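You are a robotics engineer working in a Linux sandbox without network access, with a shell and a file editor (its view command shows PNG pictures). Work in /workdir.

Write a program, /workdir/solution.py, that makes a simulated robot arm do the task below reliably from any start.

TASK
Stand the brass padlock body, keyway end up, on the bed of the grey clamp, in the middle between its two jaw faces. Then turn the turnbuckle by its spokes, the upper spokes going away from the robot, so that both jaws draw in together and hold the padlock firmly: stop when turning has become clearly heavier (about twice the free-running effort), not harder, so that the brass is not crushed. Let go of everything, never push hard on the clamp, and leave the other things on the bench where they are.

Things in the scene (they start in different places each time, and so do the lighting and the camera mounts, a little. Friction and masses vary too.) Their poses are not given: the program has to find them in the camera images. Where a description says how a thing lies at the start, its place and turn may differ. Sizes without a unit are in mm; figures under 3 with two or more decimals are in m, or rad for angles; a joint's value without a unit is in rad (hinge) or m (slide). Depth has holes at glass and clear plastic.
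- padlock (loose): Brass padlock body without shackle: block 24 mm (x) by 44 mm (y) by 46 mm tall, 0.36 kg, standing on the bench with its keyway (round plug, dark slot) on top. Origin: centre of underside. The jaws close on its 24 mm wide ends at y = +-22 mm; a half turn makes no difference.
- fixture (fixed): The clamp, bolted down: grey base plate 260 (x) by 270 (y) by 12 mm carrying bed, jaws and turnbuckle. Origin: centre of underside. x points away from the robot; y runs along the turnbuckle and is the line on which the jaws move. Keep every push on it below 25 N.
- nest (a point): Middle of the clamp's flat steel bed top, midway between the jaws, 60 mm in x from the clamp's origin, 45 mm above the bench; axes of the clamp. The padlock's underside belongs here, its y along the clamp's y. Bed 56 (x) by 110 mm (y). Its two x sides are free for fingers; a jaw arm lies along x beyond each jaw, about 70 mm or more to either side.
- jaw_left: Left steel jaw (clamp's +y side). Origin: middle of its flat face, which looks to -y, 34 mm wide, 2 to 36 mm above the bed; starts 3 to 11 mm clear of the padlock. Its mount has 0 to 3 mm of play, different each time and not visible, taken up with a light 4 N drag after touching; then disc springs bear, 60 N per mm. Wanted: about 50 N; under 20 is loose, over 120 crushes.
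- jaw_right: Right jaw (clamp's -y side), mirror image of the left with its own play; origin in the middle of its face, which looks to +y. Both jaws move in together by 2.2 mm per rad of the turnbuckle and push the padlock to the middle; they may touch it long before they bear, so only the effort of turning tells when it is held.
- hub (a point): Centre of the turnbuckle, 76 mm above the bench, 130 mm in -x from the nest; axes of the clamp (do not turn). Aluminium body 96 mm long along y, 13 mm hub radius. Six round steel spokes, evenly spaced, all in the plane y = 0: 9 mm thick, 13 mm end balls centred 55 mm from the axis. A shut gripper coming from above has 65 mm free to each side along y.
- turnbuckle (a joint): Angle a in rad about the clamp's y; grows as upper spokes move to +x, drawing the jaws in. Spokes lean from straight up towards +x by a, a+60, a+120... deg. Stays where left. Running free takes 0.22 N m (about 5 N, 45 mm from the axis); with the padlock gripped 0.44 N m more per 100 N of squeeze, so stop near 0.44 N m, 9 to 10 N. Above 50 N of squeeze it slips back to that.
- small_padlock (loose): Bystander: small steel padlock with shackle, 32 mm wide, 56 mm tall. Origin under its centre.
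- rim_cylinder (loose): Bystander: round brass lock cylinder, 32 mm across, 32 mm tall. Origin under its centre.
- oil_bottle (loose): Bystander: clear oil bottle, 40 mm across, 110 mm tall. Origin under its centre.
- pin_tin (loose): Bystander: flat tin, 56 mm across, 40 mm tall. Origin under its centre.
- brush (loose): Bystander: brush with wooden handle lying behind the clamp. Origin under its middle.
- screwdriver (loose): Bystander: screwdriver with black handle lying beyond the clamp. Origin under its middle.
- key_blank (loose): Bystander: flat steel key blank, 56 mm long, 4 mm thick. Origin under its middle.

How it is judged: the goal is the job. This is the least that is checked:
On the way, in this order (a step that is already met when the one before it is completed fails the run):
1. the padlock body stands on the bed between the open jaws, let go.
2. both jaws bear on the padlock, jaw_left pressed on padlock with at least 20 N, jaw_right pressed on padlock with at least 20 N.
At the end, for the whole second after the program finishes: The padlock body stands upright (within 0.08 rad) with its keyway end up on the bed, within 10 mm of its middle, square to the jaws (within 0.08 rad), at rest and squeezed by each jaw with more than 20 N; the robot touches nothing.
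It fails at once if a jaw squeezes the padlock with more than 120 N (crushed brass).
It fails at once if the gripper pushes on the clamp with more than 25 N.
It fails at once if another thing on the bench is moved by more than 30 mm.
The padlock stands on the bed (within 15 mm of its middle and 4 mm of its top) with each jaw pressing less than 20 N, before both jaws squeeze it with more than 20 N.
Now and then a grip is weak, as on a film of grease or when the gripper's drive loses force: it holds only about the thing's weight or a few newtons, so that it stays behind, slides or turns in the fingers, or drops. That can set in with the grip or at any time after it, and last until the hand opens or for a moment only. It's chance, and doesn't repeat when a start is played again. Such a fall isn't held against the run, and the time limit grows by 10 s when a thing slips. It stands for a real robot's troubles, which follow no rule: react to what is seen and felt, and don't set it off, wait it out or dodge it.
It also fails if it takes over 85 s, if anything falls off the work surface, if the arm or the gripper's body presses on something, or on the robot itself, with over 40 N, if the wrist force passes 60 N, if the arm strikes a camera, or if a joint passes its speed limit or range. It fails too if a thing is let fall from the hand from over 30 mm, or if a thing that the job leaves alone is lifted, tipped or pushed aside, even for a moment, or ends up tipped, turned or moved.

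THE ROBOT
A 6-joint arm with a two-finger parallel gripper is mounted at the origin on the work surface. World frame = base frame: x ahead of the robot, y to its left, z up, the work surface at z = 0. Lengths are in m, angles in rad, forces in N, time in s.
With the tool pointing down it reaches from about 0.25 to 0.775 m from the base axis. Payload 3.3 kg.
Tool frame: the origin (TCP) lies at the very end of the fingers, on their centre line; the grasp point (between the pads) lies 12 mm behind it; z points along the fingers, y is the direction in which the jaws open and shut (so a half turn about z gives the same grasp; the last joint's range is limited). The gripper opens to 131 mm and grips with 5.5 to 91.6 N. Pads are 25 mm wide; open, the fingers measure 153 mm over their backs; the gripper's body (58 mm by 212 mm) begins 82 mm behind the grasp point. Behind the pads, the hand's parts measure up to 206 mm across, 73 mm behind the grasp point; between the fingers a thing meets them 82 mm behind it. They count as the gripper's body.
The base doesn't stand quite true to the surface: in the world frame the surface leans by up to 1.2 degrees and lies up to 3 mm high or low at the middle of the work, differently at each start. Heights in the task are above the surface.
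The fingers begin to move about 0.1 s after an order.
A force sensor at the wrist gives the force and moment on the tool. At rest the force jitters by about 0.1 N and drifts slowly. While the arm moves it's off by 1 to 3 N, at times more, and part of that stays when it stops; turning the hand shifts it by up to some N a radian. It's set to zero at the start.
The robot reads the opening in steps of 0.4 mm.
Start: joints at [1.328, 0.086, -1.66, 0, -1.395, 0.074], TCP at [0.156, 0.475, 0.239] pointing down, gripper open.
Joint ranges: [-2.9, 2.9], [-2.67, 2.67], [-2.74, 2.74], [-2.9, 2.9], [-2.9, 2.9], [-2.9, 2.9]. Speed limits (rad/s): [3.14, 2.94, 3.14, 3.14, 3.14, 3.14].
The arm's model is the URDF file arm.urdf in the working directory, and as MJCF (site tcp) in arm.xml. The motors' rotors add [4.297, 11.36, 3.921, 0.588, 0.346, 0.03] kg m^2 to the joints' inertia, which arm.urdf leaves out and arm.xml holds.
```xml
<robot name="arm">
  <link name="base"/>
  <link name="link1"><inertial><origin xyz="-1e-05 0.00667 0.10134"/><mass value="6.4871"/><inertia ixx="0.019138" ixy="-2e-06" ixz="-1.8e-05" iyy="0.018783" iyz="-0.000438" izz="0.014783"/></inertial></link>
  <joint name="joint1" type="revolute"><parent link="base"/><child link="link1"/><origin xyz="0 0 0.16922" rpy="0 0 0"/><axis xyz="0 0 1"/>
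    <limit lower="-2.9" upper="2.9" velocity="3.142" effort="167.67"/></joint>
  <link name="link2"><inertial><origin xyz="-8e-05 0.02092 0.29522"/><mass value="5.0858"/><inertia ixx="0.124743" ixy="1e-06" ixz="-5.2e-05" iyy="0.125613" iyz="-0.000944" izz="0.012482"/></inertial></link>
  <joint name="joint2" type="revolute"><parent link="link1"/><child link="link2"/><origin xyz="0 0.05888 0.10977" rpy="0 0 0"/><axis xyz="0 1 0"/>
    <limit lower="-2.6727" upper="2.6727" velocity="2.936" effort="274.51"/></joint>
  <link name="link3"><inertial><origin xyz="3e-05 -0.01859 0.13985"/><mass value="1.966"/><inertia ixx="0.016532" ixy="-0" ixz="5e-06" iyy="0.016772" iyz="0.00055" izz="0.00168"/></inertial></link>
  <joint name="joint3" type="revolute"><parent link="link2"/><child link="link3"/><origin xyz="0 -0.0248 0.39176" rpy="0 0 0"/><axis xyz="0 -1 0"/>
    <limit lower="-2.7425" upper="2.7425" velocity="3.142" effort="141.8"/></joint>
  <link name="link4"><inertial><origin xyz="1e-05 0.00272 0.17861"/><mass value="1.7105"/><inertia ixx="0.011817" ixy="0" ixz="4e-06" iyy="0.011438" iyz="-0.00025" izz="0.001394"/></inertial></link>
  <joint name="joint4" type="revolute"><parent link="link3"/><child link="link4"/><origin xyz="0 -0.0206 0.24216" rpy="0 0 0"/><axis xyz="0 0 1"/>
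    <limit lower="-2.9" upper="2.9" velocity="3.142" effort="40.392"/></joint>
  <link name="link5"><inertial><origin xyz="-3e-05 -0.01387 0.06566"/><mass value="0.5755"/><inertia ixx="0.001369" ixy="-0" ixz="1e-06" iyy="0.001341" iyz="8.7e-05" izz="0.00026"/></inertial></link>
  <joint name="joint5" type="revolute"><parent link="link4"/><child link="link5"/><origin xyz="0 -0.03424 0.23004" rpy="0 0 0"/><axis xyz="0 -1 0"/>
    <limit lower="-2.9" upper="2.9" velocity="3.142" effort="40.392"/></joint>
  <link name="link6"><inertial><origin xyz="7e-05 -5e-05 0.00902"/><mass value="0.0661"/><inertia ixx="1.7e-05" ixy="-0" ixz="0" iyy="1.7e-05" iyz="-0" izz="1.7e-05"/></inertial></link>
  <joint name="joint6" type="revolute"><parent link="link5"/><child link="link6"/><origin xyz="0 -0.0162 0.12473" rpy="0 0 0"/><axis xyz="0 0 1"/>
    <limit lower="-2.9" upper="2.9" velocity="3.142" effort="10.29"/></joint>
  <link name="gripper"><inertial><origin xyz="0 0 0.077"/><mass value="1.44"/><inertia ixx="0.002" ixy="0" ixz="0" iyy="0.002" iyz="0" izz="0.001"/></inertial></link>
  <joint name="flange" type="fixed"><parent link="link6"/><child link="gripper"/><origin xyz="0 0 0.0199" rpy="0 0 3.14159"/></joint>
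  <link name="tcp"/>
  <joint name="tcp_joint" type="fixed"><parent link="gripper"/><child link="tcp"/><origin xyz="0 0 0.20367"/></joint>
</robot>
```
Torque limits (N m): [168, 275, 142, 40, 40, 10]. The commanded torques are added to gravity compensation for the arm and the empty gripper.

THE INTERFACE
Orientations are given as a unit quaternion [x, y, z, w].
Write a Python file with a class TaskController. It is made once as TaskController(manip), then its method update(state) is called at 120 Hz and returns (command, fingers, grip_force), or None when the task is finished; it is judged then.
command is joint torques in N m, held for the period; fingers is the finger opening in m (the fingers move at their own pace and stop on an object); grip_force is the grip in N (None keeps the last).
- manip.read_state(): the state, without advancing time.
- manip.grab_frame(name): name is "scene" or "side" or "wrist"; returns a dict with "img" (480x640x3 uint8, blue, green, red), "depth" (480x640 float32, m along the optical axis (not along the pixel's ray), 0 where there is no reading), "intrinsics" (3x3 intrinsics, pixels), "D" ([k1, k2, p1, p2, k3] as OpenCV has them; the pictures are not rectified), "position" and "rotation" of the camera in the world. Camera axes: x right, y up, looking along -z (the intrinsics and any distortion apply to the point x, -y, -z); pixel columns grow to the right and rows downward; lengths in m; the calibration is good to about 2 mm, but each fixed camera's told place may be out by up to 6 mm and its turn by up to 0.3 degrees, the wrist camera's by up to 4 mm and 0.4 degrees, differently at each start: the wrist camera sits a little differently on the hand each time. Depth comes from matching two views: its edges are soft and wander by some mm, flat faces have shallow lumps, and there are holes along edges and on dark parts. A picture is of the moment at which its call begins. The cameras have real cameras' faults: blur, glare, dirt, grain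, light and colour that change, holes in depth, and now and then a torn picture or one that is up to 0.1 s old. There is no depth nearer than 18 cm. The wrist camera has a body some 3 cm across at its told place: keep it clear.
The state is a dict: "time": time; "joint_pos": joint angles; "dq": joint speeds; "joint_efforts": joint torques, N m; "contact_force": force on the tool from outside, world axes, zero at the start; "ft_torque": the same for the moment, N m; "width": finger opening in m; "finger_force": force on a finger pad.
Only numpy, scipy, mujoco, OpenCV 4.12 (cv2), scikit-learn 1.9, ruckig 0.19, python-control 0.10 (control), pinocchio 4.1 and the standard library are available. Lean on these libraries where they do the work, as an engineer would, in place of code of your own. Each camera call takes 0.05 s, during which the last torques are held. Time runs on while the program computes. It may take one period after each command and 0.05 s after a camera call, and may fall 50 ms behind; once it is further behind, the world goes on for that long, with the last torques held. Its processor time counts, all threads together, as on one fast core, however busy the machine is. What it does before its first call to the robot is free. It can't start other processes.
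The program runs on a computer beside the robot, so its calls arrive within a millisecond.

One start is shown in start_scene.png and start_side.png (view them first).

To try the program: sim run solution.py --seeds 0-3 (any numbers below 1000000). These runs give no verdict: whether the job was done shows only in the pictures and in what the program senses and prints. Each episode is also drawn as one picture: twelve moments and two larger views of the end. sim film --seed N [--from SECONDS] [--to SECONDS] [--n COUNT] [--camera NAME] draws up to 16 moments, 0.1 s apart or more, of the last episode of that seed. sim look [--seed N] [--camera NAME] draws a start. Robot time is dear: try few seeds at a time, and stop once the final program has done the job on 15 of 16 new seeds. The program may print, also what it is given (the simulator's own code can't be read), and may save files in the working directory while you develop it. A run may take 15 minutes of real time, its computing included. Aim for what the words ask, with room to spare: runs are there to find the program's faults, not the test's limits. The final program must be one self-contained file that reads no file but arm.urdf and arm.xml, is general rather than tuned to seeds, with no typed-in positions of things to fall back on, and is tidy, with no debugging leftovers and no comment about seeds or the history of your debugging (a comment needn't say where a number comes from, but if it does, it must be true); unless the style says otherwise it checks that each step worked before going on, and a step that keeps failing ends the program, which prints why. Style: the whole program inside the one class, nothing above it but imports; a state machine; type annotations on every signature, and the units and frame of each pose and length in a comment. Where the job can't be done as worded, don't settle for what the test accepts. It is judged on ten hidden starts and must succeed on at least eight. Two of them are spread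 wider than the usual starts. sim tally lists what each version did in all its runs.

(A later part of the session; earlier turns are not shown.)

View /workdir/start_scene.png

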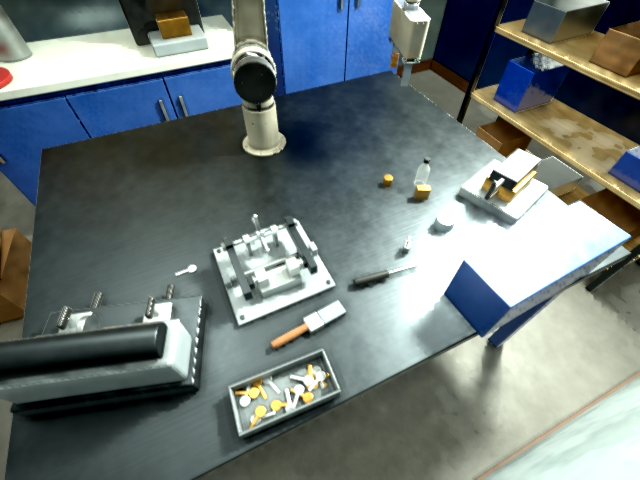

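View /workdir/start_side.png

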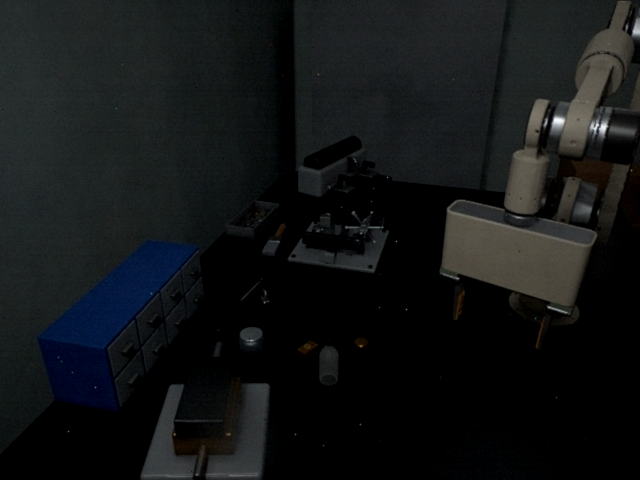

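```bash
cd /workdir; cat > solution.py <<'E'
from collections import Counter, deque
from collections.abc import Callable, Generator
from types import SimpleNamespace
from typing import Any

import cv2
import mujoco
import numpy as np
import ruckig
from scipy import ndimage, optimize
from scipy.interpolate import CubicSpline
from scipy.spatial.transform import Rotation
from scipy.special import expit
from sklearn.linear_model import RANSACRegressor


class TaskController:
    """Stands the padlock in the clamp and tightens the turnbuckle by feel.

    A state machine: each state is a generator that yields once per control
    period and returns the name of the next state.

        survey -> measure_clamp -> find_padlock -> pick -> carry -> set_down
               -> check_seat -> turn (once per spoke) -> check_hold -> done

    A lost or badly placed padlock leads back to find_padlock, and a fallen one
    through stand_up. A state entered too often ends the program.

    Units are m, rad, N and s. A pose is a 4x4 matrix. Frames:
      world  the robot's base frame.
      bench  on the bench top below the world's origin, z along its normal.
      clamp  the clamp's own: x away from the robot, y along the turnbuckle.
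      hand   at the TCP, x towards the wrist camera, y along the fingers'
             travel, z from the fingertips back to the wrist.
    """

    Step = Generator[None, None, str]  # a state; returns the next state's name
    Motion = Generator[None, None, bool]  # returns whether it ran to its end
    Action = Generator[None, None, None]
    Sight = Generator[None, None, SimpleNamespace | None]

    DT = 1 / 120  # s
    ENTRY_LIMITS = {"survey": 3, "measure_clamp": 3, "find_padlock": 8, "pick": 5,
                    "stand_up": 4, "carry": 5, "set_down": 7, "check_seat": 7,
                    "turn": 12, "check_hold": 3}

    # Arm, per joint.
    BANDWIDTH = np.array([28.0, 28.0, 28.0, 35.0, 35.0, 42.0])  # rad/s
    DRY_FRICTION = np.array([6.4, 11.8, 5.9, 1.6, 1.7, 0.31])  # N m
    VISCOUS_FRICTION = np.array([5.0, 7.5, 3.0, 0.7, 0.7, 0.24])  # N m s/rad
    JOINT_SPEED = 2.3  # rad/s
    JOINT_REACH = np.array([2.8, 2.55, 2.62, 2.8, 2.8, 2.8])  # rad, either way
    TOOL_FROM_HAND = np.diag([1.0, -1.0, -1.0])

    # Hand; lengths in m, hand frame.
    FULL_OPENING = 0.131
    FINGER_THICKNESS = 0.011
    GRIP = 60.0  # N
    BUMP = 9.0  # N, force that stops a free move
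    IMAGE_ROWS = 305  # the gripper hides the wrist picture below this row

    # Heights of the TCP in m, bench frame. The two viewing heights put the
    # camera equally far from the jaw tops and from the padlock's top.
    CLAMP_VIEW_HEIGHT = 0.19
    PADLOCK_VIEW_HEIGHT = 0.155
    TRAVEL_HEIGHT = 0.165

    # Padlock, m.
    THICKNESS, LENGTH, TALLNESS = 0.024, 0.044, 0.046
    WEIGHT = 3.5  # N

    # Clamp; lengths in m, clamp frame.
    PLATE_TOP, BED_TOP, JAW_TOP = 0.012, 0.045, 0.081
    NEST_X = 0.060
    HUB = np.array([-0.070, 0.0, 0.076])
    SPOKE_LENGTH, SPOKE_RADIUS, BALL_RADIUS = 0.055, 0.0045, 0.0065
    SPOKE_STEP = np.pi / 3  # rad
    JAW_TRAVEL = 0.0022  # m per rad of the turnbuckle
    # Parts that move with a jaw, as rows of x from, x to, y from, y to, with y
    # counted outwards from the jaw's face: the jaw, its spring mount, its arm.
    JAW_PARTS = np.array([[0.043, 0.077, 0.000, 0.026],
                          [0.047, 0.073, 0.020, 0.055],
                          [-0.085, 0.095, 0.048, 0.068]])

    # Turning.
    PUSH_RADIUS = 0.043  # m from the hub's axis to where the fingertip bears
    STROKE_END = np.radians(40)  # lean of the spoke at the end of a stroke
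    STROKE_SPEED = 0.028  # m/s
    STANDOFF = 0.007  # m behind the spoke at the start of a stroke
    FREE_TORQUE = 0.22  # N m, running free
    SQUEEZE_TORQUE = 0.22  # N m more for the wanted 50 N
    PUSH_LIMIT = 17.0  # N

    def __init__(self, manip: Any) -> None:
        self.manip = manip
        self.model = mujoco.MjModel.from_xml_path("arm.xml")
        self.model.opt.gravity[:] = 0  # the robot compensates gravity itself
        self.model.opt.disableflags |= mujoco.mjtDisableBit.mjDSBL_CONSTRAINT
        self.data = mujoco.MjData(self.model)
        self.rays: dict[str, np.ndarray] = {}

        self.sensed = manip.read_state()
        self.forces = deque([np.zeros(3)], maxlen=24)  # N, world frame
        self.tare = np.zeros(3)  # N, world frame
        self.joints = np.array(self.sensed["joint_pos"])  # rad, reference
        self.last_joints = self.joints.copy()  # rad
        self.joint_speeds = np.zeros(6)  # rad/s, reference
        self.integral = np.zeros(6)  # rad/s^2
        self.resting = False
        self.opening = self.FULL_OPENING  # m

        self.bench = np.eye(4)  # pose, world frame
        self.clamp = np.eye(4)  # pose, world frame
        self.camera_place = np.zeros(3)  # m, hand frame, as told
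        self.camera_error = np.zeros(3)  # m, hand frame, told less true place
        self.jaw_face = 0.029  # m, y of the open left jaw's face, clamp frame
        self.spoke = 0.0  # rad, lean of the next spoke to push
        self.turned = 0.0  # rad
        self.free_torques: list[float] = []  # N m
        self.torques: deque[float] = deque(maxlen=10)  # N m
        self.leads: list[np.ndarray] = []  # m, world frame: where to look
        self.surroundings = np.empty((0, 3))  # m, points in the world frame
        self.padlock: SimpleNamespace | None = None  # see _find_block
        self.maybe_fallen = False
        self.grasp_height = 0.0  # m from the padlock's underside to the TCP
        self.grasp_width = 0.0  # m
        self.aim = 0.0  # m, correction to the set-down place, clamp frame's y

        self.entries: Counter[str] = Counter()
        self.trouble = ""
        self.state = self._enter("survey")

    # ------------------------------------------------------------ state machine

    def update(self, state: dict[str, Any]) -> tuple[np.ndarray, float, float] | None:
        """Advances the state machine by one period."""
        self.sensed = state
        self.forces.append(np.array(state["contact_force"]))
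        while self.state is not None:
            try:
                next(self.state)
                return self._joint_torques(), self.opening, self.GRIP
            except StopIteration as ended:
                self.state = self._enter(ended.value)
        return None

    def _enter(self, name: str) -> Step | None:
        """Starts the named state; None ends the program."""
        if name == "done":
            return None
        self.entries[name] += 1
        if name == "give_up" or self.entries[name] > self.ENTRY_LIMITS[name]:
            print(f"Giving up: {self.trouble or 'too many tries at ' + name}.")
            return None
        return getattr(self, f"_state_{name}")()

    def _report(self, text: str) -> None:
        print(f"{self.sensed['time']:5.1f} s: {text}")

    def _failed(self, why: str, next_state: str) -> str:
        """Notes why a step failed and passes on the state that deals with it."""
        self.trouble = why
        self._report(why)
        return next_state

    def _state_survey(self) -> Step:
        """Finds the bench, the clamp and likely padlocks with the scene camera."""
        view = yield from self._look("scene")
        if view is None:
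            return self._failed("the scene camera does not show the bench", "survey")
        self.bench = view.bench
        clamp = self._match_clamp(view)
        if clamp is None:
            return self._failed("the scene camera does not show the clamp", "survey")
        self.clamp = clamp
        self.leads = self._padlock_leads(view)
        wrist = self.manip.grab_frame("wrist")
        self.camera_place = self._local(self._hand(), np.array(wrist["position"]))
        return "measure_clamp"

    def _state_measure_clamp(self) -> Step:
        """Measures the clamp twice, with the hand half a turn apart.

        The mean is free of the wrist camera's mounting error, and half the
        difference is that error.
        """
        self.camera_error = np.zeros(3)
        fits = []
        for side in (-1, 1):
            yield from self._travel(self._clamp_viewpoint(side))
            view = yield from self._look("wrist")
            fit = None if view is None else self._fit_clamp(view)
            if fit is None:
                return self._failed("the wrist camera does not show the clamp", "measure_clamp")
            fits.append(fit)
            self.clamp = fit.pose
        below_camera = np.array([0.025, 0.0, self.JAW_TOP])  # m, clamp frame
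        first, second = (self._world(fit.pose, below_camera) for fit in fits)
        error = self._hand()[:3, :3].T @ (second - first) / 2  # m, hand frame
        if np.linalg.norm(error) > 0.010:
            return self._failed("the two views of the clamp disagree", "measure_clamp")
        self.camera_error = error * [1, 1, 0]
        turns = Rotation.from_matrix([fit.pose[:3, :3] for fit in fits])
        self.clamp = np.eye(4)
        self.clamp[:3, :3] = turns.mean().as_matrix()
        self.clamp[:3, 3] = (first + second) / 2 - self.clamp[:3, :3] @ below_camera
        self.bench = self._plane_pose(self.clamp[:3, 3], self.clamp[:3, 2])
        self.jaw_face = float(np.mean([fit.jaw_face for fit in fits]))
        self._report(f"clamp found, jaws {2000 * self.jaw_face:.1f} mm apart")
        return "find_padlock"

    def _state_find_padlock(self) -> Step:
        """Follows the leads until the padlock is measured from straight above."""
        self.opening = self.FULL_OPENING
        if not self.leads:
            view = yield from self._look("scene")
            self.leads = [] if view is None else self._padlock_leads(view)
        if not self.leads:
            return self._failed("the padlock is not to be seen", "find_padlock")
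        place = self._local(self.bench, self.leads.pop(0))  # m, bench frame
        yaw = self._yaw(self.bench, self._hand())  # rad, bench frame
        for _ in range(3):
            height = self.PADLOCK_VIEW_HEIGHT + max(0.0, place[2] - self.TALLNESS)
            above = self._pose(self.bench, place[0], place[1], height, yaw)
            yield from self._travel(self._viewpoint(self._nearer_way(above)))
            view = yield from self._look("wrist")
            block = None if view is None else self._find_block(view)
            if block is None:
                break
            place = self._local(self.bench, block.pose[:3, 3])
            yaw = self._yaw(self.bench, block.pose)
            if block.off_axis < 0.013:
                self.padlock, self.leads = block, []
                self._note_surroundings(view, block)
                upright = not block.flat and (block.keyway_up or not self.maybe_fallen)
                return "pick" if upright else "stand_up"
        return self._failed("the padlock is not where it was looked for", "find_padlock")

    def _state_pick(self) -> Step:
        """Grips the padlock by its broad faces, lifts it and weighs it."""
        top = self.padlock.pose  # middle of its top, x along its length
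        for depth, margin in ((0.022, 0.026), (0.022, 0.012), (0.015, 0.026), (0.015, 0.012)):
            grasp = self._nearer_way(self._pose(top, 0, 0, -depth, 0))
            if self._is_clear(grasp, self.THICKNESS + margin):
                break
        else:
            return self._failed("there is no room to grip the padlock", "find_padlock")
        self.grasp_height = self.TALLNESS - depth
        self.aim = 0.0
        if not (yield from self._take(grasp, self.THICKNESS, margin, self.TRAVEL_HEIGHT)):
            return (yield from self._lose_padlock("the padlock did not come up with the hand"))
        return "carry"

    def _state_carry(self) -> Step:
        """Carries the padlock to above the nest."""
        above = self._nearer_way(self._pose(self.clamp, self.NEST_X, 0, self.TRAVEL_HEIGHT, np.pi / 2))
        if not (yield from self._move([above], 0.25, 0.7, self._carry_upset)):
            return (yield from self._lose_padlock("the padlock was lost on the way"))
        return "set_down"

    def _state_set_down(self) -> Step:
        """Lowers the padlock between the jaws until the bed takes its weight."""
        yaw = self._yaw(self.clamp, self._hand())  # rad, clamp frame
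        seat = self._pose(self.clamp, self.NEST_X, self.aim, self.BED_TOP + self.grasp_height, yaw)
        entry = self.JAW_TOP - self.BED_TOP  # m above the seat
        yield from self._move([self._raised(seat, entry + self.TALLNESS / 2)], 0.15, 0.7, self._carry_upset)
        touched = yield from self._lower(seat)
        if self._dropped():
            return (yield from self._lose_padlock("the padlock slipped out above the bed"))
        height = self._local(seat, self._hand()[:3, 3])[2]  # m above the seat
        if touched and height > entry - 0.012:
            tries = (0.0025, -0.0025, 0.005, -0.005)  # m, clamp frame's y
            if self.aim != tries[-1]:
                self.aim = tries[tries.index(self.aim) + 1] if self.aim else tries[0]
                yield from self._move([self._raised(self._hand(), 0.006)], 0.05, 0.5)
                return self._failed("the padlock met a jaw", "set_down")
        yield from self._release(self.CLAMP_VIEW_HEIGHT - 0.03)
        self.maybe_fallen = not touched or abs(height) > 0.004
        return "check_seat"

    def _state_check_seat(self) -> Step:
        """Checks that the padlock stands between the jaws and finds the spokes."""
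        view = yield from self._view_clamp()
        block = None if view is None else self._find_block(view)
        if block is None or not self._is_seated(block, 0.006, 0.15):
            self.maybe_fallen = True
            self.leads = [] if block is None else [block.pose[:3, 3]]
            return self._failed("the padlock does not stand between the jaws", "find_padlock")
        spoke = self._fit_spokes(view)
        if spoke is None:
            return self._failed("the spokes are not to be seen", "check_seat")
        self.spoke, self.trouble = spoke, ""
        return "turn"

    def _state_turn(self) -> Step:
        """Pushes one spoke over the top with the back of the shut fingers."""
        self.opening = 0.0
        yaw = self._yaw(self.clamp, self._hand())  # rad, clamp frame
        start = self._push_pose(self.spoke, yaw, self.STANDOFF)
        clear = self.HUB[2] + self.SPOKE_LENGTH + self.BALL_RADIUS + 0.010  # m, clamp frame
        over = self._raised(start, clear - self._local(self.clamp, start[:3, 3])[2])
        yield from self._move([over], 0.25, 1.5, self._bumped)
        yield from self._fingers_settled()
        if not (yield from self._move([start], 0.07, 1.0, self._touched)):
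            yield from self._rise(self.TRAVEL_HEIGHT)
            return self._failed("the fingers came down on a spoke", "check_seat")
        yield from self._zero_force(0.2)

        self.torques.clear()
        leans = np.linspace(self.spoke, self.STROKE_END, 7)  # rad
        path = [self._push_pose(lean, yaw) for lean in leans]
        ran_free = yield from self._move(path, self.STROKE_SPEED, 0.4, self._turning_heavy)
        jammed = np.linalg.norm(self._force(4)) > self.PUSH_LIMIT
        torque, lean = float(np.mean(self.torques)), self._spoke_lean()
        self.turned += lean - self.spoke
        self.spoke = lean - self.SPOKE_STEP

        back = self._push_pose(lean, yaw, self.STANDOFF)
        yield from self._move([back], 0.08, 1.0)
        yield from self._rise(clear)
        if ran_free:
            most = (self.jaw_face - self.LENGTH / 2 + 0.007) / self.JAW_TRAVEL  # rad
            if self.turned > most:
                return self._failed("turning never became heavier", "give_up")
            return "turn"
        if jammed:
            return self._failed("the fingers jammed on a spoke", "check_seat")
        self._report(f"turned {self.turned:.2f} rad; effort rose from "
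                     f"{self._free_torque():.2f} to {torque:.2f} N m")
        return "check_hold"

    def _state_check_hold(self) -> Step:
        """Checks that the jaws have come up to the padlock and that it stands true."""
        view = yield from self._view_clamp()
        block = None if view is None else self._find_block(view)
        if block is None or not self._is_seated(block, 0.009, 0.07):
            return self._failed("the padlock does not stand true in the jaws", "check_hold")
        if self.jaw_face - self.JAW_TRAVEL * self.turned > self.LENGTH / 2 + 0.001:
            return self._failed("turning was heavy before the jaws had closed", "check_seat")
        self._report("the padlock is held")
        return "done"

    def _state_stand_up(self) -> Step:
        return self._failed("fallen", "give_up")
        yield

    # ------------------------------------------------------- handling the padlock

    def _take(self, grasp: np.ndarray, width: float, margin: float, height: float) -> Motion:
        """Grips at a hand pose (world frame) and lifts the TCP to a height (bench frame).

        Width is the padlock's between the fingers and margin the extra opening, in m.
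        """
        self.opening, self.grasp_width = width + margin, width
        up = height - self._local(self.bench, grasp[:3, 3])[2]  # m
        above = grasp.copy()
        above[:3, 3] += max(up, 0.06) * self.bench[:3, 2]
        yield from self._travel(above)
        yield from self._fingers_settled()
        yield from self._zero_force(0.05)
        if not (yield from self._move([self._raised(grasp, 0.04)], 0.25, 1.0, self._bumped)):
            return False
        if not (yield from self._move([grasp], 0.06, 0.6, self._touched)):
            return False
        yield from self._zero_force(0.12)
        self.opening = 0.0
        yield from self._fingers_settled()
        if abs(self.sensed["width"] - width) > 0.004:
            return False
        if not (yield from self._move([above], 0.2, 0.6, self._dropped)):
            return False
        yield from self._wait(0.12)
        return -self._force(10)[2] > self.WEIGHT / 2

    def _lower(self, seat: np.ndarray) -> Motion:
        """Lowers the padlock towards a hand pose (world frame); True once it touches down."""
        yield from self._zero_force(0.15)
        for height, speed in ((0.005, 0.025), (-0.008, 0.010)):  # m above the seat, m/s
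            if not (yield from self._move([self._raised(seat, height)], speed, 0.3, self._landed)):
                return True
        return False

    def _release(self, height: float) -> Action:
        """Lets go and raises the TCP to a height (m, bench frame)."""
        self.opening = self.grasp_width + 0.022
        yield from self._fingers_settled()
        yield from self._rise(height)

    def _lose_padlock(self, why: str) -> Step:
        """Withdraws after a failed grip and starts the search below the hand."""
        place = self._local(self.bench, self._hand()[:3, 3])  # m, bench frame
        self.leads = [self._world(self.bench, np.array([place[0], place[1], self.TALLNESS]))]
        self.maybe_fallen = True
        self._report(why)
        self.trouble = why
        yield from self._release(self.TRAVEL_HEIGHT)
        return "find_padlock"

    def _is_seated(self, block: SimpleNamespace, shift: float, turn: float) -> bool:
        """Whether the block stands upright on the nest within a shift (m) and a turn (rad)."""
        top = self._local(self.clamp, block.pose[:3, 3])  # m, clamp frame
        skew = self._yaw(self.clamp, block.pose) % np.pi - np.pi / 2  # rad
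        return bool(not block.flat and (block.keyway_up or not self.maybe_fallen)
                    and np.hypot(top[0] - self.NEST_X, top[1]) < shift and abs(skew) < turn
                    and abs(top[2] - self.BED_TOP - self.TALLNESS) < 0.005)

    def _note_surroundings(self, view: SimpleNamespace, block: SimpleNamespace) -> None:
        """Keeps the points of the view that stand above the bench, less the block's."""
        standing = cv2.erode((view.valid & (view.points[..., 2] > 0.007)).astype(np.uint8), np.ones((2, 2)))
        points = self._world(view.bench, view.points[standing > 0])
        local = self._local(block.pose, points)
        own = np.all(np.abs(local[:, :2]) < block.size / 2 + 0.007, axis=1)
        on_hand = self._local(self._hand(), points)[:, 2] > -0.02
        self.surroundings = points[~own & ~on_hand]

    def _is_clear(self, hand: np.ndarray, opening: float) -> bool:
        """Whether the hand at a pose (world frame) and opening (m) misses its surroundings."""
        x, y, z = self._local(hand, self.surroundings).T  # m, hand frame
        backs = opening / 2 + self.FINGER_THICKNESS  # m
        # Half sizes in x and y and the height of the underside, with margins, in m:
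        # fingers, their carriages, the gripper's body.
        parts = ((0.0155, backs + 0.003, -0.003), (0.025, backs + 0.032, 0.080), (0.036, 0.113, 0.089))
        inside = sum(np.count_nonzero((np.abs(x) < dx) & (np.abs(y) < dy) & (z > low))
                     for dx, dy, low in parts)
        return inside < 6

    # -------------------------------------------------------------------- turning

    def _fingertip(self, lean: float) -> tuple[float, float, float]:
        """How the finger's back lies on a spoke of a given lean (rad).

        Returns the back's x, the tip's z and the contact's z, in m from the hub
        along the clamp's axes. The ball rolls on the finger's back until, a
        little past upright, the tip's edge takes over on the shaft.
        """
        sin, cos = np.sin(lean), np.cos(lean)
        ball_x = self.SPOKE_LENGTH * sin - self.BALL_RADIUS
        if lean < 0:
            tip_z = self.PUSH_RADIUS - self.SPOKE_LENGTH * (1 - cos) + self.BALL_RADIUS * lean
            return ball_x, tip_z, self.SPOKE_LENGTH * cos
        tip_z = self.PUSH_RADIUS * cos + self.SPOKE_RADIUS * sin
        shaft_x = self.PUSH_RADIUS * sin - self.SPOKE_RADIUS * cos
        contact_z = self.SPOKE_LENGTH * cos if ball_x < shaft_x else tip_z
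        return min(ball_x, shaft_x), tip_z, contact_z

    def _push_pose(self, lean: float, yaw: float, standoff: float = 0.0) -> np.ndarray:
        """Hand pose (world frame) a standoff (m) behind a spoke; lean and yaw in the clamp frame."""
        x, z, _ = self._fingertip(lean)
        return self._pose(self.clamp, self.HUB[0] + x - self.FINGER_THICKNESS - standoff,
                          0, self.HUB[2] + z, yaw)

    def _spoke_lean(self) -> float:
        """Lean (rad) of the spoke that the finger is pushing."""
        tip = self._local(self.clamp, self._hand(self.sensed["joint_pos"])[:3, 3]) - self.HUB
        x, z = tip[0] + self.FINGER_THICKNESS, tip[2]  # m from the hub
        on_ball = np.arcsin(np.clip((x + self.BALL_RADIUS) / self.SPOKE_LENGTH, -1, 1))
        on_shaft = np.arctan2(x, z) + np.arcsin(self.SPOKE_RADIUS / np.hypot(x, z))
        return float(max(on_ball, on_shaft))

    def _free_torque(self) -> float:
        """The free-running effort (N m): as felt, once enough of it has been."""
        if len(self.free_torques) < 60:
            return self.FREE_TORQUE
        return float(np.median(self.free_torques))

    def _turning_heavy(self) -> bool:
        """Follows the effort of turning; True when it is time to stop."""
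        push = -self.clamp[:3, :3].T @ self._force(1)  # N on the spoke, clamp frame
        x, _, z = self._fingertip(self._spoke_lean())
        self.torques.append(push[0] * z - push[2] * x)
        torque = float(np.mean(self.torques))
        if min(self.torques) > self.FREE_TORQUE / 2 and len(self.free_torques) < 160:
            self.free_torques.append(torque)
        return (torque > self._free_torque() + self.SQUEEZE_TORQUE
                or np.linalg.norm(self._force(2)) > self.PUSH_LIMIT)

    # ---------------------------------------------------------------------- touch

    def _force(self, periods: int) -> np.ndarray:
        """Force on the tool (N, world frame) less the tare, as a mean over the last periods."""
        return np.mean(list(self.forces)[-periods:], axis=0) - self.tare

    def _zero_force(self, duration: float) -> Action:
        """Stands still for a duration (s) and tares the force with its later part."""
        yield from self._wait(duration)
        self.tare = self.tare + self._force(round(0.7 * duration / self.DT))

    def _bumped(self) -> bool:
        return bool(np.linalg.norm(self._force(3)) > self.BUMP)

    def _touched(self) -> bool:
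        return bool(self._force(2)[2] > 4.5) or self._bumped()

    def _dropped(self) -> bool:
        return self.sensed["width"] < self.grasp_width - 0.005

    def _carry_upset(self) -> bool:
        return self._dropped() or bool(np.linalg.norm(self._force(3)) > self.BUMP + self.WEIGHT)

    def _landed(self) -> bool:
        return self._dropped() or bool(self._force(2)[2] > 2.2) or self._bumped()

    # --------------------------------------------------------------------- seeing

    def _viewpoint(self, hand: np.ndarray) -> np.ndarray:
        """Shifts a hand pose (world frame) to bring the camera over where the TCP was."""
        x, y, _ = self.camera_error - self.camera_place
        return self._pose(hand, x, y, 0, 0)

    def _clamp_viewpoint(self, side: int) -> np.ndarray:
        """Hand pose (world frame) to see the clamp, the camera on the hand's +y or -y side."""
        return self._viewpoint(self._pose(self.clamp, 0.025, 0, self.CLAMP_VIEW_HEIGHT, side * np.pi / 2))

    def _view_clamp(self) -> Sight:
        """Looks down on the clamp without turning the hand round."""
        self.opening = self.FULL_OPENING
        side = 1 if self._yaw(self.clamp, self._hand()) > 0 else -1
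        yield from self._travel(self._clamp_viewpoint(side))
        yield from self._fingers_settled()
        return (yield from self._look("wrist"))

    def _look(self, camera: str) -> Sight:
        """Merges three pictures taken at rest into a view; None if it shows no bench.

        The view has its own estimate of the bench pose (world frame), and in that
        bench frame the camera's pose and, per pixel, a point in m.
        """
        yield from self._wait(0.15)
        self.resting = True
        yield
        frames = [self.manip.grab_frame(camera) for _ in range(3)]
        view = self._merge(camera, frames)
        yield
        self.resting = False
        return view

    def _merge(self, camera: str, frames: list[dict[str, Any]]) -> SimpleNamespace | None:
        """Makes a view (see _look) of three frames of one camera."""
        frame = frames[-1]
        rows = self.IMAGE_ROWS if camera == "wrist" else frame["depth"].shape[0]
        if camera not in self.rays:
            v, u = np.mgrid[:rows, :frame["depth"].shape[1]].astype(np.float32)
            plane = cv2.undistortPoints(np.dstack([u, v]).reshape(-1, 1, 2), frame["intrinsics"], frame["D"])
            self.rays[camera] = np.dstack([plane.reshape(rows, -1, 2), np.ones_like(u)])
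        a, b, c = (np.where(f["depth"][:rows] > 0, f["depth"][:rows], np.inf) for f in frames)
        depth = np.maximum(np.minimum(a, b), np.minimum(np.maximum(a, b), c))  # median
        valid = np.isfinite(depth)
        points = self.rays[camera] * np.where(valid, depth, 0)[..., None]  # m, optical frame

        pose = np.eye(4)  # of the optical frame (x right, y down, z ahead) in the world
        pose[:3, :3] = Rotation.from_quat(frame["rotation"]).as_matrix() @ np.diag([1, -1, -1])
        pose[:3, 3] = frame["position"]
        if camera == "wrist":
            pose[:3, 3] -= self._hand()[:3, :3] @ self.camera_error
        bench = self._fit_bench(self._world(pose, points[::6, ::6][valid[::6, ::6]]))
        if bench is None:
            return None
        pose = np.linalg.inv(bench) @ pose
        image = sum(f["img"][:rows].astype(np.float32) for f in frames) / len(frames)
        return SimpleNamespace(bench=bench, camera=pose, valid=valid, image=image,
                               points=cv2.transform(points, pose[:3]),
                               intrinsics=frame["intrinsics"], distortion=frame["D"])

    def _fit_bench(self, points: np.ndarray) -> np.ndarray | None:
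        """Bench pose (world frame) from points (m, world frame)."""
        points = points[(np.abs(points[:, 2]) < 0.035) & (np.hypot(points[:, 0], points[:, 1]) < 0.95)]
        if len(points) < 300:
            return None
        fit = RANSACRegressor(residual_threshold=0.003, max_trials=25, random_state=0)
        fit.fit(points[:, :2], points[:, 2])
        normal = np.append(-fit.estimator_.coef_, 1.0)
        if np.linalg.norm(normal[:2]) > 0.06:
            return None
        return self._plane_pose(np.array([0, 0, fit.estimator_.intercept_]), normal)

    def _clamp_heights(self, x: np.ndarray, y: np.ndarray) -> np.ndarray:
        """Rough height of the clamp at points x, y; all in m, clamp frame."""
        y = np.abs(y)
        heights = self.PLATE_TOP * ((np.abs(x) < 0.130) & (y < 0.135))
        heights[(np.abs(x - self.NEST_X) < 0.028) & (y < 0.055)] = self.BED_TOP
        heights[(np.abs(x - self.HUB[0]) < 0.012) & (y < 0.1)] = self.JAW_TOP
        heights[(np.abs(x - self.HUB[0]) < 0.060) & (y < 0.006)] = self.JAW_TOP
        heights[self._outside_jaws(x, y, self.jaw_face) < 0] = self.JAW_TOP
        return heights

    def _outside_jaws(self, x: np.ndarray, y: np.ndarray, jaw_face: float) -> np.ndarray:
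        """Signed distance of points x, y from the jaws' outline; all in m, clamp frame."""
        out = np.abs(y) - jaw_face
        return np.min([np.maximum(np.maximum(x0 - x, x - x1), np.maximum(y0 - out, out - y1))
                       for x0, x1, y0, y1 in self.JAW_PARTS], axis=0)

    def _height_map(self, view: SimpleNamespace, cell: float) -> tuple[np.ndarray, np.ndarray]:
        """Heights over the arm's reach, indexed by x and y, and the first cell's place (m, bench frame)."""
        corner, size = np.array([0.1, -0.65]), np.array([0.85, 1.35])
        points = view.points[view.valid]
        cells = np.rint((points[:, :2] - corner) / cell).astype(int)
        heights = np.zeros((size / cell).astype(int), np.float32)
        keep = np.all((cells >= 0) & (cells < heights.shape), axis=1) & (points[:, 2] < 0.15)
        np.maximum.at(heights, tuple(cells[keep].T), points[keep, 2])
        return heights, corner

    def _match_clamp(self, view: SimpleNamespace) -> np.ndarray | None:
        """Rough clamp pose (world frame) by matching its relief to the view's."""
        cell, half = 0.005, 31  # m, cells
        heights, corner = self._height_map(view, cell)
        heights = cv2.GaussianBlur(np.minimum(heights, self.JAW_TOP), (0, 0), 1)
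        x, y = np.mgrid[-half:half + 1, -half:half + 1] * cell
        best, pose = 0.5, None
        for yaw in np.arange(-1.0, 1.01, 0.05):
            cos, sin = np.cos(yaw), np.sin(yaw)
            relief = self._clamp_heights(cos * x + sin * y, cos * y - sin * x).astype(np.float32)
            scores = cv2.matchTemplate(heights, cv2.GaussianBlur(relief, (0, 0), 1), cv2.TM_CCOEFF_NORMED)
            _, score, _, (column, row) = cv2.minMaxLoc(scores)
            if score > best:
                best = score
                pose = self._pose(view.bench, *(corner + (np.array([row, column]) + half) * cell), 0, yaw)
        return pose

    def _on_level(self, view: SimpleNamespace, points: np.ndarray, level: float) -> np.ndarray:
        """x, y where the lines of sight to points cross a height; all in m, the view's bench frame."""
        eye = view.camera[:3, 3]
        return eye[:2] + (points[:, :2] - eye[:2]) * ((eye[2] - level) / (eye[2] - points[:, 2]))[:, None]

    def _fit_clamp(self, view: SimpleNamespace) -> SimpleNamespace | None:
        """Clamp pose (world frame) and jaw face (m) from the outline of the jaws and their arms."""
        points = view.points[view.valid & (view.points[..., 2] < self.JAW_TOP + 0.007)]
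        places = self._on_level(view, points, self.JAW_TOP)
        on_top = points[:, 2] > self.JAW_TOP - 0.012

        def locate(guess: np.ndarray, xy: np.ndarray) -> tuple[np.ndarray, np.ndarray]:
            """Places (m, bench frame) in the clamp frame of a guess: x, y, yaw, jaw face, swell."""
            cos, sin = np.cos(guess[2]), np.sin(guess[2])
            dx, dy = xy[:, 0] - guess[0], xy[:, 1] - guess[1]
            return cos * dx + sin * dy, cos * dy - sin * dx

        def misfit(guess: np.ndarray, xy: np.ndarray, top: np.ndarray, blur: float) -> np.ndarray:
            """How far the guessed outline, softened by a blur (m), is from what was seen."""
            return expit((guess[4] - self._outside_jaws(*locate(guess, xy), guess[3])) / blur) - top

        guess = np.array([*self._local(view.bench, self.clamp[:3, 3])[:2],
                          self._yaw(view.bench, self.clamp), self.jaw_face, 0.0])
        for band, blur, stride in ((0.030, 0.004, 13), (0.010, 0.0015, 5), (0.005, 0.0008, 1)):
            x, y = locate(guess, places)
            near = np.flatnonzero((np.abs(self._outside_jaws(x, y, guess[3])) < band) & (x > -0.045))[::stride]
            if len(near) < 200:
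                return None
            fit = optimize.least_squares(misfit, guess, args=(places[near], on_top[near], blur),
                                         x_scale=[1, 1, 10, 1, 1], ftol=1e-4, max_nfev=15)
            guess = fit.x
        if np.mean(np.abs(fit.fun) > 0.5) > 0.2 or not 0.02 < guess[3] < 0.04:
            return None
        return SimpleNamespace(pose=self._pose(view.bench, guess[0], guess[1], 0, guess[2]),
                               jaw_face=guess[3])

    def _fit_spokes(self, view: SimpleNamespace) -> float | None:
        """Lean (rad, within 30 degrees of upright) of the uppermost spoke."""
        to_clamp = np.linalg.inv(self.clamp) @ view.bench
        points = view.points[view.valid & (view.points[..., 2] > self.HUB[2] - 0.005)]
        x, y, z = (self._world(to_clamp, points) - self.HUB).T  # m from the hub
        radius = np.hypot(x, z)
        on_spokes = (np.abs(y) < 0.008) & (radius > 0.028) & (radius < 0.063)
        if np.count_nonzero(on_spokes) < 40:
            return None
        # The camera sees the near side of each spoke; its axis lies further along the line of sight.
        seen = np.c_[x, y, z][on_spokes]
        sight = seen - (self._world(to_clamp, view.camera[:3, 3]) - self.HUB)
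        axis = seen + 0.8 * self.SPOKE_RADIUS * sight / np.linalg.norm(sight, axis=1, keepdims=True)
        phase = np.mean(np.exp(6j * np.arctan2(axis[:, 0], axis[:, 2])))
        return float(np.angle(phase) / 6) if abs(phase) > 0.4 else None

    def _brassiness(self, colours: np.ndarray) -> np.ndarray:
        """About 0 for greys and 0.3 for brass; colours are blue, green, red."""
        return (colours[..., 2] - colours[..., 0]) / (colours.sum(axis=-1) + 20)

    def _padlock_leads(self, view: SimpleNamespace) -> list[np.ndarray]:
        """Places (m, world frame) of small things beside the clamp, the most padlock-like first."""
        height = view.points[..., 2]
        count, labels, stats, _ = cv2.connectedComponentsWithStats(
            (view.valid & (height > 0.017) & (height < 0.15)).astype(np.uint8))
        ranked = []
        for label in range(1, count):
            left, top, width, rows, area = stats[label]
            if not 25 < area < 900:
                continue
            box = np.s_[top:top + rows, left:left + width]
            points = view.points[box][labels[box] == label]
            tallness = np.percentile(points[:, 2], 90)
            place = np.median(points[points[:, 2] > tallness - 0.008], axis=0)
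            in_clamp = self._local(self.clamp, self._world(view.bench, place))
            if not 0.25 < np.hypot(*place[:2]) < 0.8 or np.all(np.abs(in_clamp[:2]) < 0.135):
                continue
            brass = np.percentile(self._brassiness(view.image[box][labels[box] == label]), 70)
            score = min(brass, 0.15) / 0.05 - abs(tallness - self.TALLNESS) / 0.008
            ranked.append((score, *self._world(view.bench, np.append(place[:2], self.TALLNESS))))
        return [np.array(lead[1:]) for lead in sorted(ranked, reverse=True)[:4]]

    def _find_block(self, view: SimpleNamespace) -> SimpleNamespace | None:
        """Finds the padlock, standing or fallen, on the bench, the base plate or the bed.

        The result has: pose, of the middle of its top face with x along the longer
        side (world frame); size, of that face (m); flat, whether it lies on a broad
        face; keyway_up; off_axis, how far it is from straight below the camera (m).
        """
        best, found = 0.0, None
        for support in (0.0, self.PLATE_TOP, self.BED_TOP):
            for tallness, size in ((self.TALLNESS, (self.LENGTH, self.THICKNESS)),
                                   (self.THICKNESS, (self.TALLNESS, self.LENGTH))):
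                level = support + tallness
                mask = (view.valid & (np.abs(view.points[..., 2] - level) < 0.005)).astype(np.uint8)
                mask = cv2.morphologyEx(mask, cv2.MORPH_OPEN, np.ones((3, 3)))
                count, labels, stats, _ = cv2.connectedComponentsWithStats(mask)
                for label in range(1, count):
                    left, top, width, rows, area = stats[label]
                    if not 200 < area < 4000:
                        continue
                    box = np.s_[top:top + rows, left:left + width]
                    points = view.points[box][labels[box] == label]
                    centre, sides, degrees = cv2.minAreaRect(points[:, :2] * 1000)
                    misfit = np.abs(np.sort(sides)[::-1] / 1000 - size).max()  # m
                    brass = np.median(self._brassiness(view.image[box][labels[box] == label]))
                    score = 1 - misfit / 0.008 + min(brass - 0.15, 0.05) / 0.1
                    if misfit < 0.008 and score > best:
                        yaw = np.radians(degrees) + (np.pi / 2 if sides[0] < sides[1] else 0)
                        best = score
                        found = (np.array([centre[0] / 1000, centre[1] / 1000, yaw]),
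                                 float(np.median(points[:, 2])), np.array(size))
        if found is None:
            return None
        guess, level, size = found
        x, y, yaw = self._fit_outline(view, guess, level, size)
        pose = self._pose(view.bench, x, y, level, yaw)
        return SimpleNamespace(pose=pose, size=size, flat=size[1] > self.THICKNESS,
                               keyway_up=self._keyway_contrast(view, pose) > 0.12,
                               off_axis=np.hypot(x - view.camera[0, 3], y - view.camera[1, 3]))

    def _colours(self, view: SimpleNamespace, points: np.ndarray) -> np.ndarray:
        """Blue, green and red that the view shows at points (m, its bench frame)."""
        pixels, _ = cv2.projectPoints(self._local(view.camera, points), np.zeros(3), np.zeros(3),
                                      view.intrinsics, view.distortion)
        return np.stack([ndimage.map_coordinates(view.image[..., channel], pixels[:, 0, ::-1].T, order=1)
                         for channel in range(3)], axis=-1)

    def _fit_outline(self, view: SimpleNamespace, guess: np.ndarray, level: float,
                     size: np.ndarray) -> np.ndarray:
        """Moves a rectangle (x, y, yaw at a level; m, bench frame) onto the brass face's colour edges."""
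        along = np.linspace(-0.8, 0.8, 9)
        edge = np.vstack([np.c_[along, np.full(9, side)][:, ::order] for side in (-1, 1) for order in (1, -1)])
        normal = np.trunc(edge)
        ring = np.vstack([edge * size / 2 + normal * step for step in (-0.0018, -0.0006, 0.0006, 0.0018)])
        ring = np.c_[ring, np.zeros(len(ring))]  # m, about the face's middle
        scale = np.array([0.001, 0.001, 0.04])  # m, m, rad

        def cost(change: np.ndarray) -> float:
            """Brass colour just outside the changed rectangle less that just inside."""
            x, y, yaw = guess + change * scale
            colours = self._colours(view, self._world(self._pose(np.eye(4), x, y, level, yaw), ring))
            inside, outside = np.split(colours[:, 2] - colours[:, 0], 2)
            return float(outside.mean() - inside.mean())

        fit = optimize.minimize(cost, np.zeros(3), method="Nelder-Mead", bounds=[(-4, 4)] * 3, options={
            "initial_simplex": np.vstack([np.zeros(3), np.eye(3)]), "xatol": 0.05, "fatol": 0.1})
        return guess + fit.x * scale

    def _keyway_contrast(self, view: SimpleNamespace, face: np.ndarray) -> float:
        """By what share a face's middle is darker than beside it; its pose (world frame) has x along it."""
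        x, y = np.mgrid[-3:4, -3:4].reshape(2, -1) * 0.001  # m
        to_bench = np.linalg.inv(view.bench) @ face
        reds = [self._colours(view, self._world(to_bench, np.c_[shift + squash * x, y, 0 * x]))[:, 2].mean()
                for shift, squash in ((0.0, 1.0), (-0.0108, 0.4), (0.0108, 0.4))]
        return float(1 - reds[0] / max(min(reds[1:]), 1.0))

    # --------------------------------------------------------------------- frames

    def _pose(self, frame: np.ndarray, x: float, y: float, z: float, yaw: float,
              pitch: float = 0.0) -> np.ndarray:
        """World pose of a place (m), yaw and pitch (rad) that are given in a frame."""
        local = np.eye(4)
        local[:3, :3] = Rotation.from_euler("ZY", [yaw, pitch]).as_matrix()
        local[:3, 3] = x, y, z
        return frame @ local

    def _plane_pose(self, point: np.ndarray, normal: np.ndarray) -> np.ndarray:
        """Bench pose (world frame) for a plane through a point (m, world frame)."""
        pose = np.eye(4)
        pose[:3, :3] = Rotation.align_vectors([normal], [[0, 0, 1]])[0].as_matrix()
        pose[2, 3] = point @ normal / normal[2]
        return pose

    def _world(self, frame: np.ndarray, points: np.ndarray) -> np.ndarray:
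        """Points (m) from a frame into the frame its pose is given in."""
        return points @ frame[:3, :3].T + frame[:3, 3]

    def _local(self, frame: np.ndarray, points: np.ndarray) -> np.ndarray:
        """Points (m) into a frame from the frame its pose is given in."""
        return (points - frame[:3, 3]) @ frame[:3, :3]

    def _yaw(self, frame: np.ndarray, pose: np.ndarray) -> float:
        """Heading (rad) in a frame of a pose's x axis; both in the world frame."""
        axis = frame[:3, :3].T @ pose[:3, 0]
        return float(np.arctan2(axis[1], axis[0]))

    def _raised(self, pose: np.ndarray, height: float) -> np.ndarray:
        """A pose (world frame) moved up from the bench by a height (m)."""
        pose = pose.copy()
        pose[:3, 3] += height * self.bench[:3, 2]
        return pose

    def _coordinates(self, hand: np.ndarray) -> np.ndarray:
        """x, y, z (m), yaw, pitch, roll (rad) of a hand pose, world frame.

        The yaw is kept within half a turn of the arm's heading, as the last joint is.
        """
        yaw, pitch, roll = Rotation.from_matrix(hand[:3, :3]).as_euler("ZYX")
        heading = np.arctan2(hand[1, 3], hand[0, 3])
        return np.array([*hand[:3, 3], heading + (yaw - heading + np.pi) % (2 * np.pi) - np.pi, pitch, roll])

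    def _nearer_way(self, hand: np.ndarray) -> np.ndarray:
        """A hand pose (world frame) or its half-turned twin, whichever suits the last joint better."""
        now = self._coordinates(self._hand())[3]
        twins = [hand, self._pose(hand, 0, 0, 0, np.pi)]
        yaws = np.array([self._coordinates(twin)[3] for twin in twins])
        strained = np.abs(yaws - np.arctan2(hand[1, 3], hand[0, 3])) > 2.3
        return twins[np.argmin(np.abs(yaws - now) + 10 * strained)]

    # --------------------------------------------------------------------- moving

    def _hand(self, joints: np.ndarray | None = None) -> np.ndarray:
        """Hand pose (world frame) at joint angles (rad), by default the reference's."""
        self.data.qpos[:] = self.joints if joints is None else joints
        mujoco.mj_kinematics(self.model, self.data)
        pose = np.eye(4)
        pose[:3, :3] = self.data.site_xmat[0].reshape(3, 3) @ self.TOOL_FROM_HAND
        pose[:3, 3] = self.data.site_xpos[0]
        return pose

    def _solve_joints(self, goal: np.ndarray, joints: np.ndarray) -> np.ndarray | None:
        """Joint angles (rad) near the given ones for hand coordinates (see _coordinates)."""
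        rotation = Rotation.from_euler("ZYX", goal[3:]).as_matrix()
        jacobian = np.zeros((6, 6))
        for _ in range(12):
            hand = self._hand(joints)
            error = np.append(goal[:3] - hand[:3, 3], Rotation.from_matrix(rotation @ hand[:3, :3].T).as_rotvec())
            if np.abs(error).max() < 1e-7:
                return joints if np.all(np.abs(joints) < self.JOINT_REACH) else None
            mujoco.mj_comPos(self.model, self.data)
            mujoco.mj_jacSite(self.model, self.data, jacobian[:3], jacobian[3:], 0)
            joints = joints + np.linalg.solve(jacobian, error)
        return None

    def _plan(self, poses: list[np.ndarray], joints: np.ndarray) -> CubicSpline | None:
        """Joint path (rad) over path length (m) from joint angles through hand poses (world frame).

        A radian of turn counts as 0.15 m of length. None if the path is out of reach.
        """
        corners = np.array([self._coordinates(pose) for pose in [self._hand(joints), *poses]])
        legs = np.linalg.norm(np.diff(corners, axis=0) * [1, 1, 1, 0.15, 0.15, 0.15], axis=1)
        marks = np.append(0, np.cumsum(legs + 1e-6))
        lengths = np.linspace(0, marks[-1], max(2 * len(poses), int(marks[-1] / 0.03)) + 2)
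        knots = []
        for goal in np.transpose([np.interp(lengths, marks, column) for column in corners.T]):
            joints = self._solve_joints(goal, joints)
            if joints is None:
                return None
            knots.append(joints)
        return CubicSpline(lengths, knots)

    def _move(self, poses: list[np.ndarray], speed: float, acceleration: float,
              stop: Callable[[], bool] | None = None) -> Motion:
        """Moves through hand poses (world frame) in m/s and m/s^2, braking early if stop says so."""
        path = self._plan(poses, self.joints)
        if path is None:
            self._failed("a pose is out of the arm's reach", "")
            return False
        order, output = ruckig.InputParameter(1), ruckig.OutputParameter(1)
        order.target_position = [path.x[-1]]
        order.max_velocity = [min(speed, self.JOINT_SPEED / max(np.abs(path(path.x, 1)).max(), 1e-3))]
        order.max_acceleration, order.max_jerk = [acceleration], [12 * acceleration]
        timing, result, stopped = ruckig.Ruckig(1, self.DT), ruckig.Result.Working, False
        while result == ruckig.Result.Working:
            if not stopped and stop is not None and stop():
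                stopped = True
                order.control_interface = ruckig.ControlInterface.Velocity
                order.max_acceleration, order.max_jerk = [2.0], [80.0]
            result = timing.update(order, output)
            output.pass_to_input(order)
            self.joints = path(output.new_position[0])
            yield
        return not stopped

    def _rise(self, height: float) -> Action:
        """Raises the TCP straight up to at least a height (m, bench frame)."""
        rise = height - self._local(self.bench, self._hand()[:3, 3])[2]
        if rise > 0.003:
            yield from self._move([self._raised(self._hand(), rise)], 0.25, 1.5)

    def _travel(self, hand: np.ndarray) -> Motion:
        """Moves the empty hand to a pose (world frame) above the things on the bench."""
        yield from self._rise(self.PADLOCK_VIEW_HEIGHT - 0.01)
        self.tare = self.forces[-1]
        return (yield from self._move([hand], 0.5, 1.4, self._bumped))

    def _wait(self, duration: float) -> Action:
        for _ in range(round(duration / self.DT)):
            yield

    def _fingers_settled(self) -> Action:
        """Waits until the fingers are at the ordered opening or have stopped on something."""
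        widths: deque[float] = deque(maxlen=24)
        for _ in range(round(1.5 / self.DT)):
            widths.append(self.sensed["width"])
            if abs(widths[-1] - self.opening) < 0.0015 or (len(widths) == 24 and np.ptp(widths) < 0.0009):
                return
            yield

    def _joint_torques(self) -> np.ndarray:
        """Computed-torque tracking of the reference; at rest for a picture, friction alone holds the arm."""
        speeds = (self.joints - self.last_joints) / self.DT
        accelerations = (speeds - self.joint_speeds) / self.DT
        error = self.last_joints - self.sensed["joint_pos"]
        speed_error = (speeds + self.joint_speeds) / 2 - self.sensed["dq"]
        self.last_joints, self.joint_speeds = self.joints, speeds
        if self.resting:
            self.integral[:] = 0
            return np.zeros(6)
        self.integral = np.clip(self.integral + 5 * self.BANDWIDTH ** 2 * error * self.DT, -8, 8)
        self.data.qpos[:], self.data.qvel[:] = self.sensed["joint_pos"], speeds
        self.data.qacc[:] = (accelerations + self.BANDWIDTH ** 2 * error
                             + 1.6 * self.BANDWIDTH * speed_error + self.integral)
        mujoco.mj_inverse(self.model, self.data)
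        return (self.data.qfrc_inverse + self.DRY_FRICTION * np.tanh(speeds / 0.003)
                + self.VISCOUS_FRICTION * speeds)
E
cat > dev/off1.py <<'E'
import sys,os,time; sys.path.insert(0,'/workdir'); os.chdir('/workdir')
from solution import *
import pickle
class Man:
    def read_state(s): return {'joint_pos':np.array([1.328,.086,-1.66,0,-1.395,.074]),'time':0}
def ypr(P): return np.round([*P[:3,3]*1e3,np.degrees(np.arctan2(P[1,0],P[0,0]))],1)
if __name__=='__main__':
  for i in (0,2,3,4,5,1):
    c=TaskController(Man()); d=pickle.load(open(f'data/start_{i}.pkl','rb'))
    t=time.process_time(); v=c._merge('scene',[d['scene']]*3); t1=time.process_time(); c.bench=v.bench; c.clamp=c._match_clamp(v); t2=time.process_time()
    print(i,ypr(c.clamp),[np.round(l[:2],3) for l in c._padlock_leads(v)],t1-t,t2-t1,time.process_time()-t2)
  log,fr=pickle.load(open('data/probe1.pkl','rb'))
  for k in (0,2):
    t=time.process_time();v=c._merge('wrist',[fr[k],fr[k+1],fr[k]]); t1=time.process_time();b=c._find_block(v); print(ypr(b.pose),b.off_axis,c._keyway_contrast(v,b.pose),t1-t,time.process_time()-t1)
  c0=c.clamp
  for k in (4,6,10):
    c.clamp=c0
    v=c._merge('wrist',[fr[k],fr[k+1],fr[k]]); t=time.process_time(); f=c._fit_clamp(v); print(ypr(f.pose),f.jaw_face,time.process_time()-t); c.clamp=f.pose; print(np.degrees(c._fit_spokes(v)),c._find_block(v))
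E
python dev/off1.py
```

```text
0 [ 435.  -240.    -9.1  -11.5] [array([0.473, 0.292]), array([0.336, 0.312]), array([0.695, 0.35 ]), array([0.661, 0.264])] 0.058335444999999986 0.04813903700000011 0.005498609999999848
2 [ 499.9 -150.    -5.     2.9] [array([0.547, 0.161]), array([0.373, 0.333]), array([ 0.766, -0.223]), array([0.72 , 0.322])] 0.04569303400000013 0.04760460799999988 0.004173490000000113
3 [545.  -65.   11.3 -11.5] [array([0.515, 0.391]), array([0.337, 0.302]), array([0.69 , 0.393]), array([0.687, 0.223])] 0.04160691800000005 0.04842839600000004 0.0045560650000000535
4 [544.9 -50.   12.  -11.5] [array([0.448, 0.359]), array([0.376, 0.293]), array([0.707, 0.346]), array([0.658, 0.186])] 0.039590535999999954 0.05008742899999996 0.004038070000000005
5 [545.   25.   -1.1  -5.7] [array([0.45, 0.25]), array([0.401, 0.36 ]), array([0.703, 0.342]), array([0.669, 0.215])] 0.04467611000000016 0.04886843799999996 0.004582890000000006
1 [629.9 -15.   -2.3  11.5] [array([0.488, 0.311]), array([0.349, 0.28 ]), array([0.649, 0.376]), array([0.646, 0.209])] 0.04335986699999994 0.04894315800000015 0.004321569999999886
[478.1 319.   45.9  76.7] 0.01538207057873642 0.33719801902770996 0.031151899999999788 0.019169867000000007
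[478.4 318.9  46.1  76.9] 0.06430886007099744 0.3082045912742615 0.009055172999999694 0.018971018000000228
[624.  -13.3  -2.2  11.1] 0.026852430847323666 0.03223600099999979
23.238802638395175 None
Traceback (most recent call last):
  File "/workdir/dev/off1.py", line 18, in <module>
    v=c._merge('wrist',[fr[k],fr[k+1],fr[k]]); t=time.process_time(); f=c._fit_clamp(v); print(ypr(f.pose),f.jaw_face,time.process_time()-t); c.clamp=f.pose; print(np.degrees(c._fit_spokes(v)),c._find_block(v))
                                                                                                   ^^^^^^
AttributeError: 'NoneType' object has no attribute 'pose'
```

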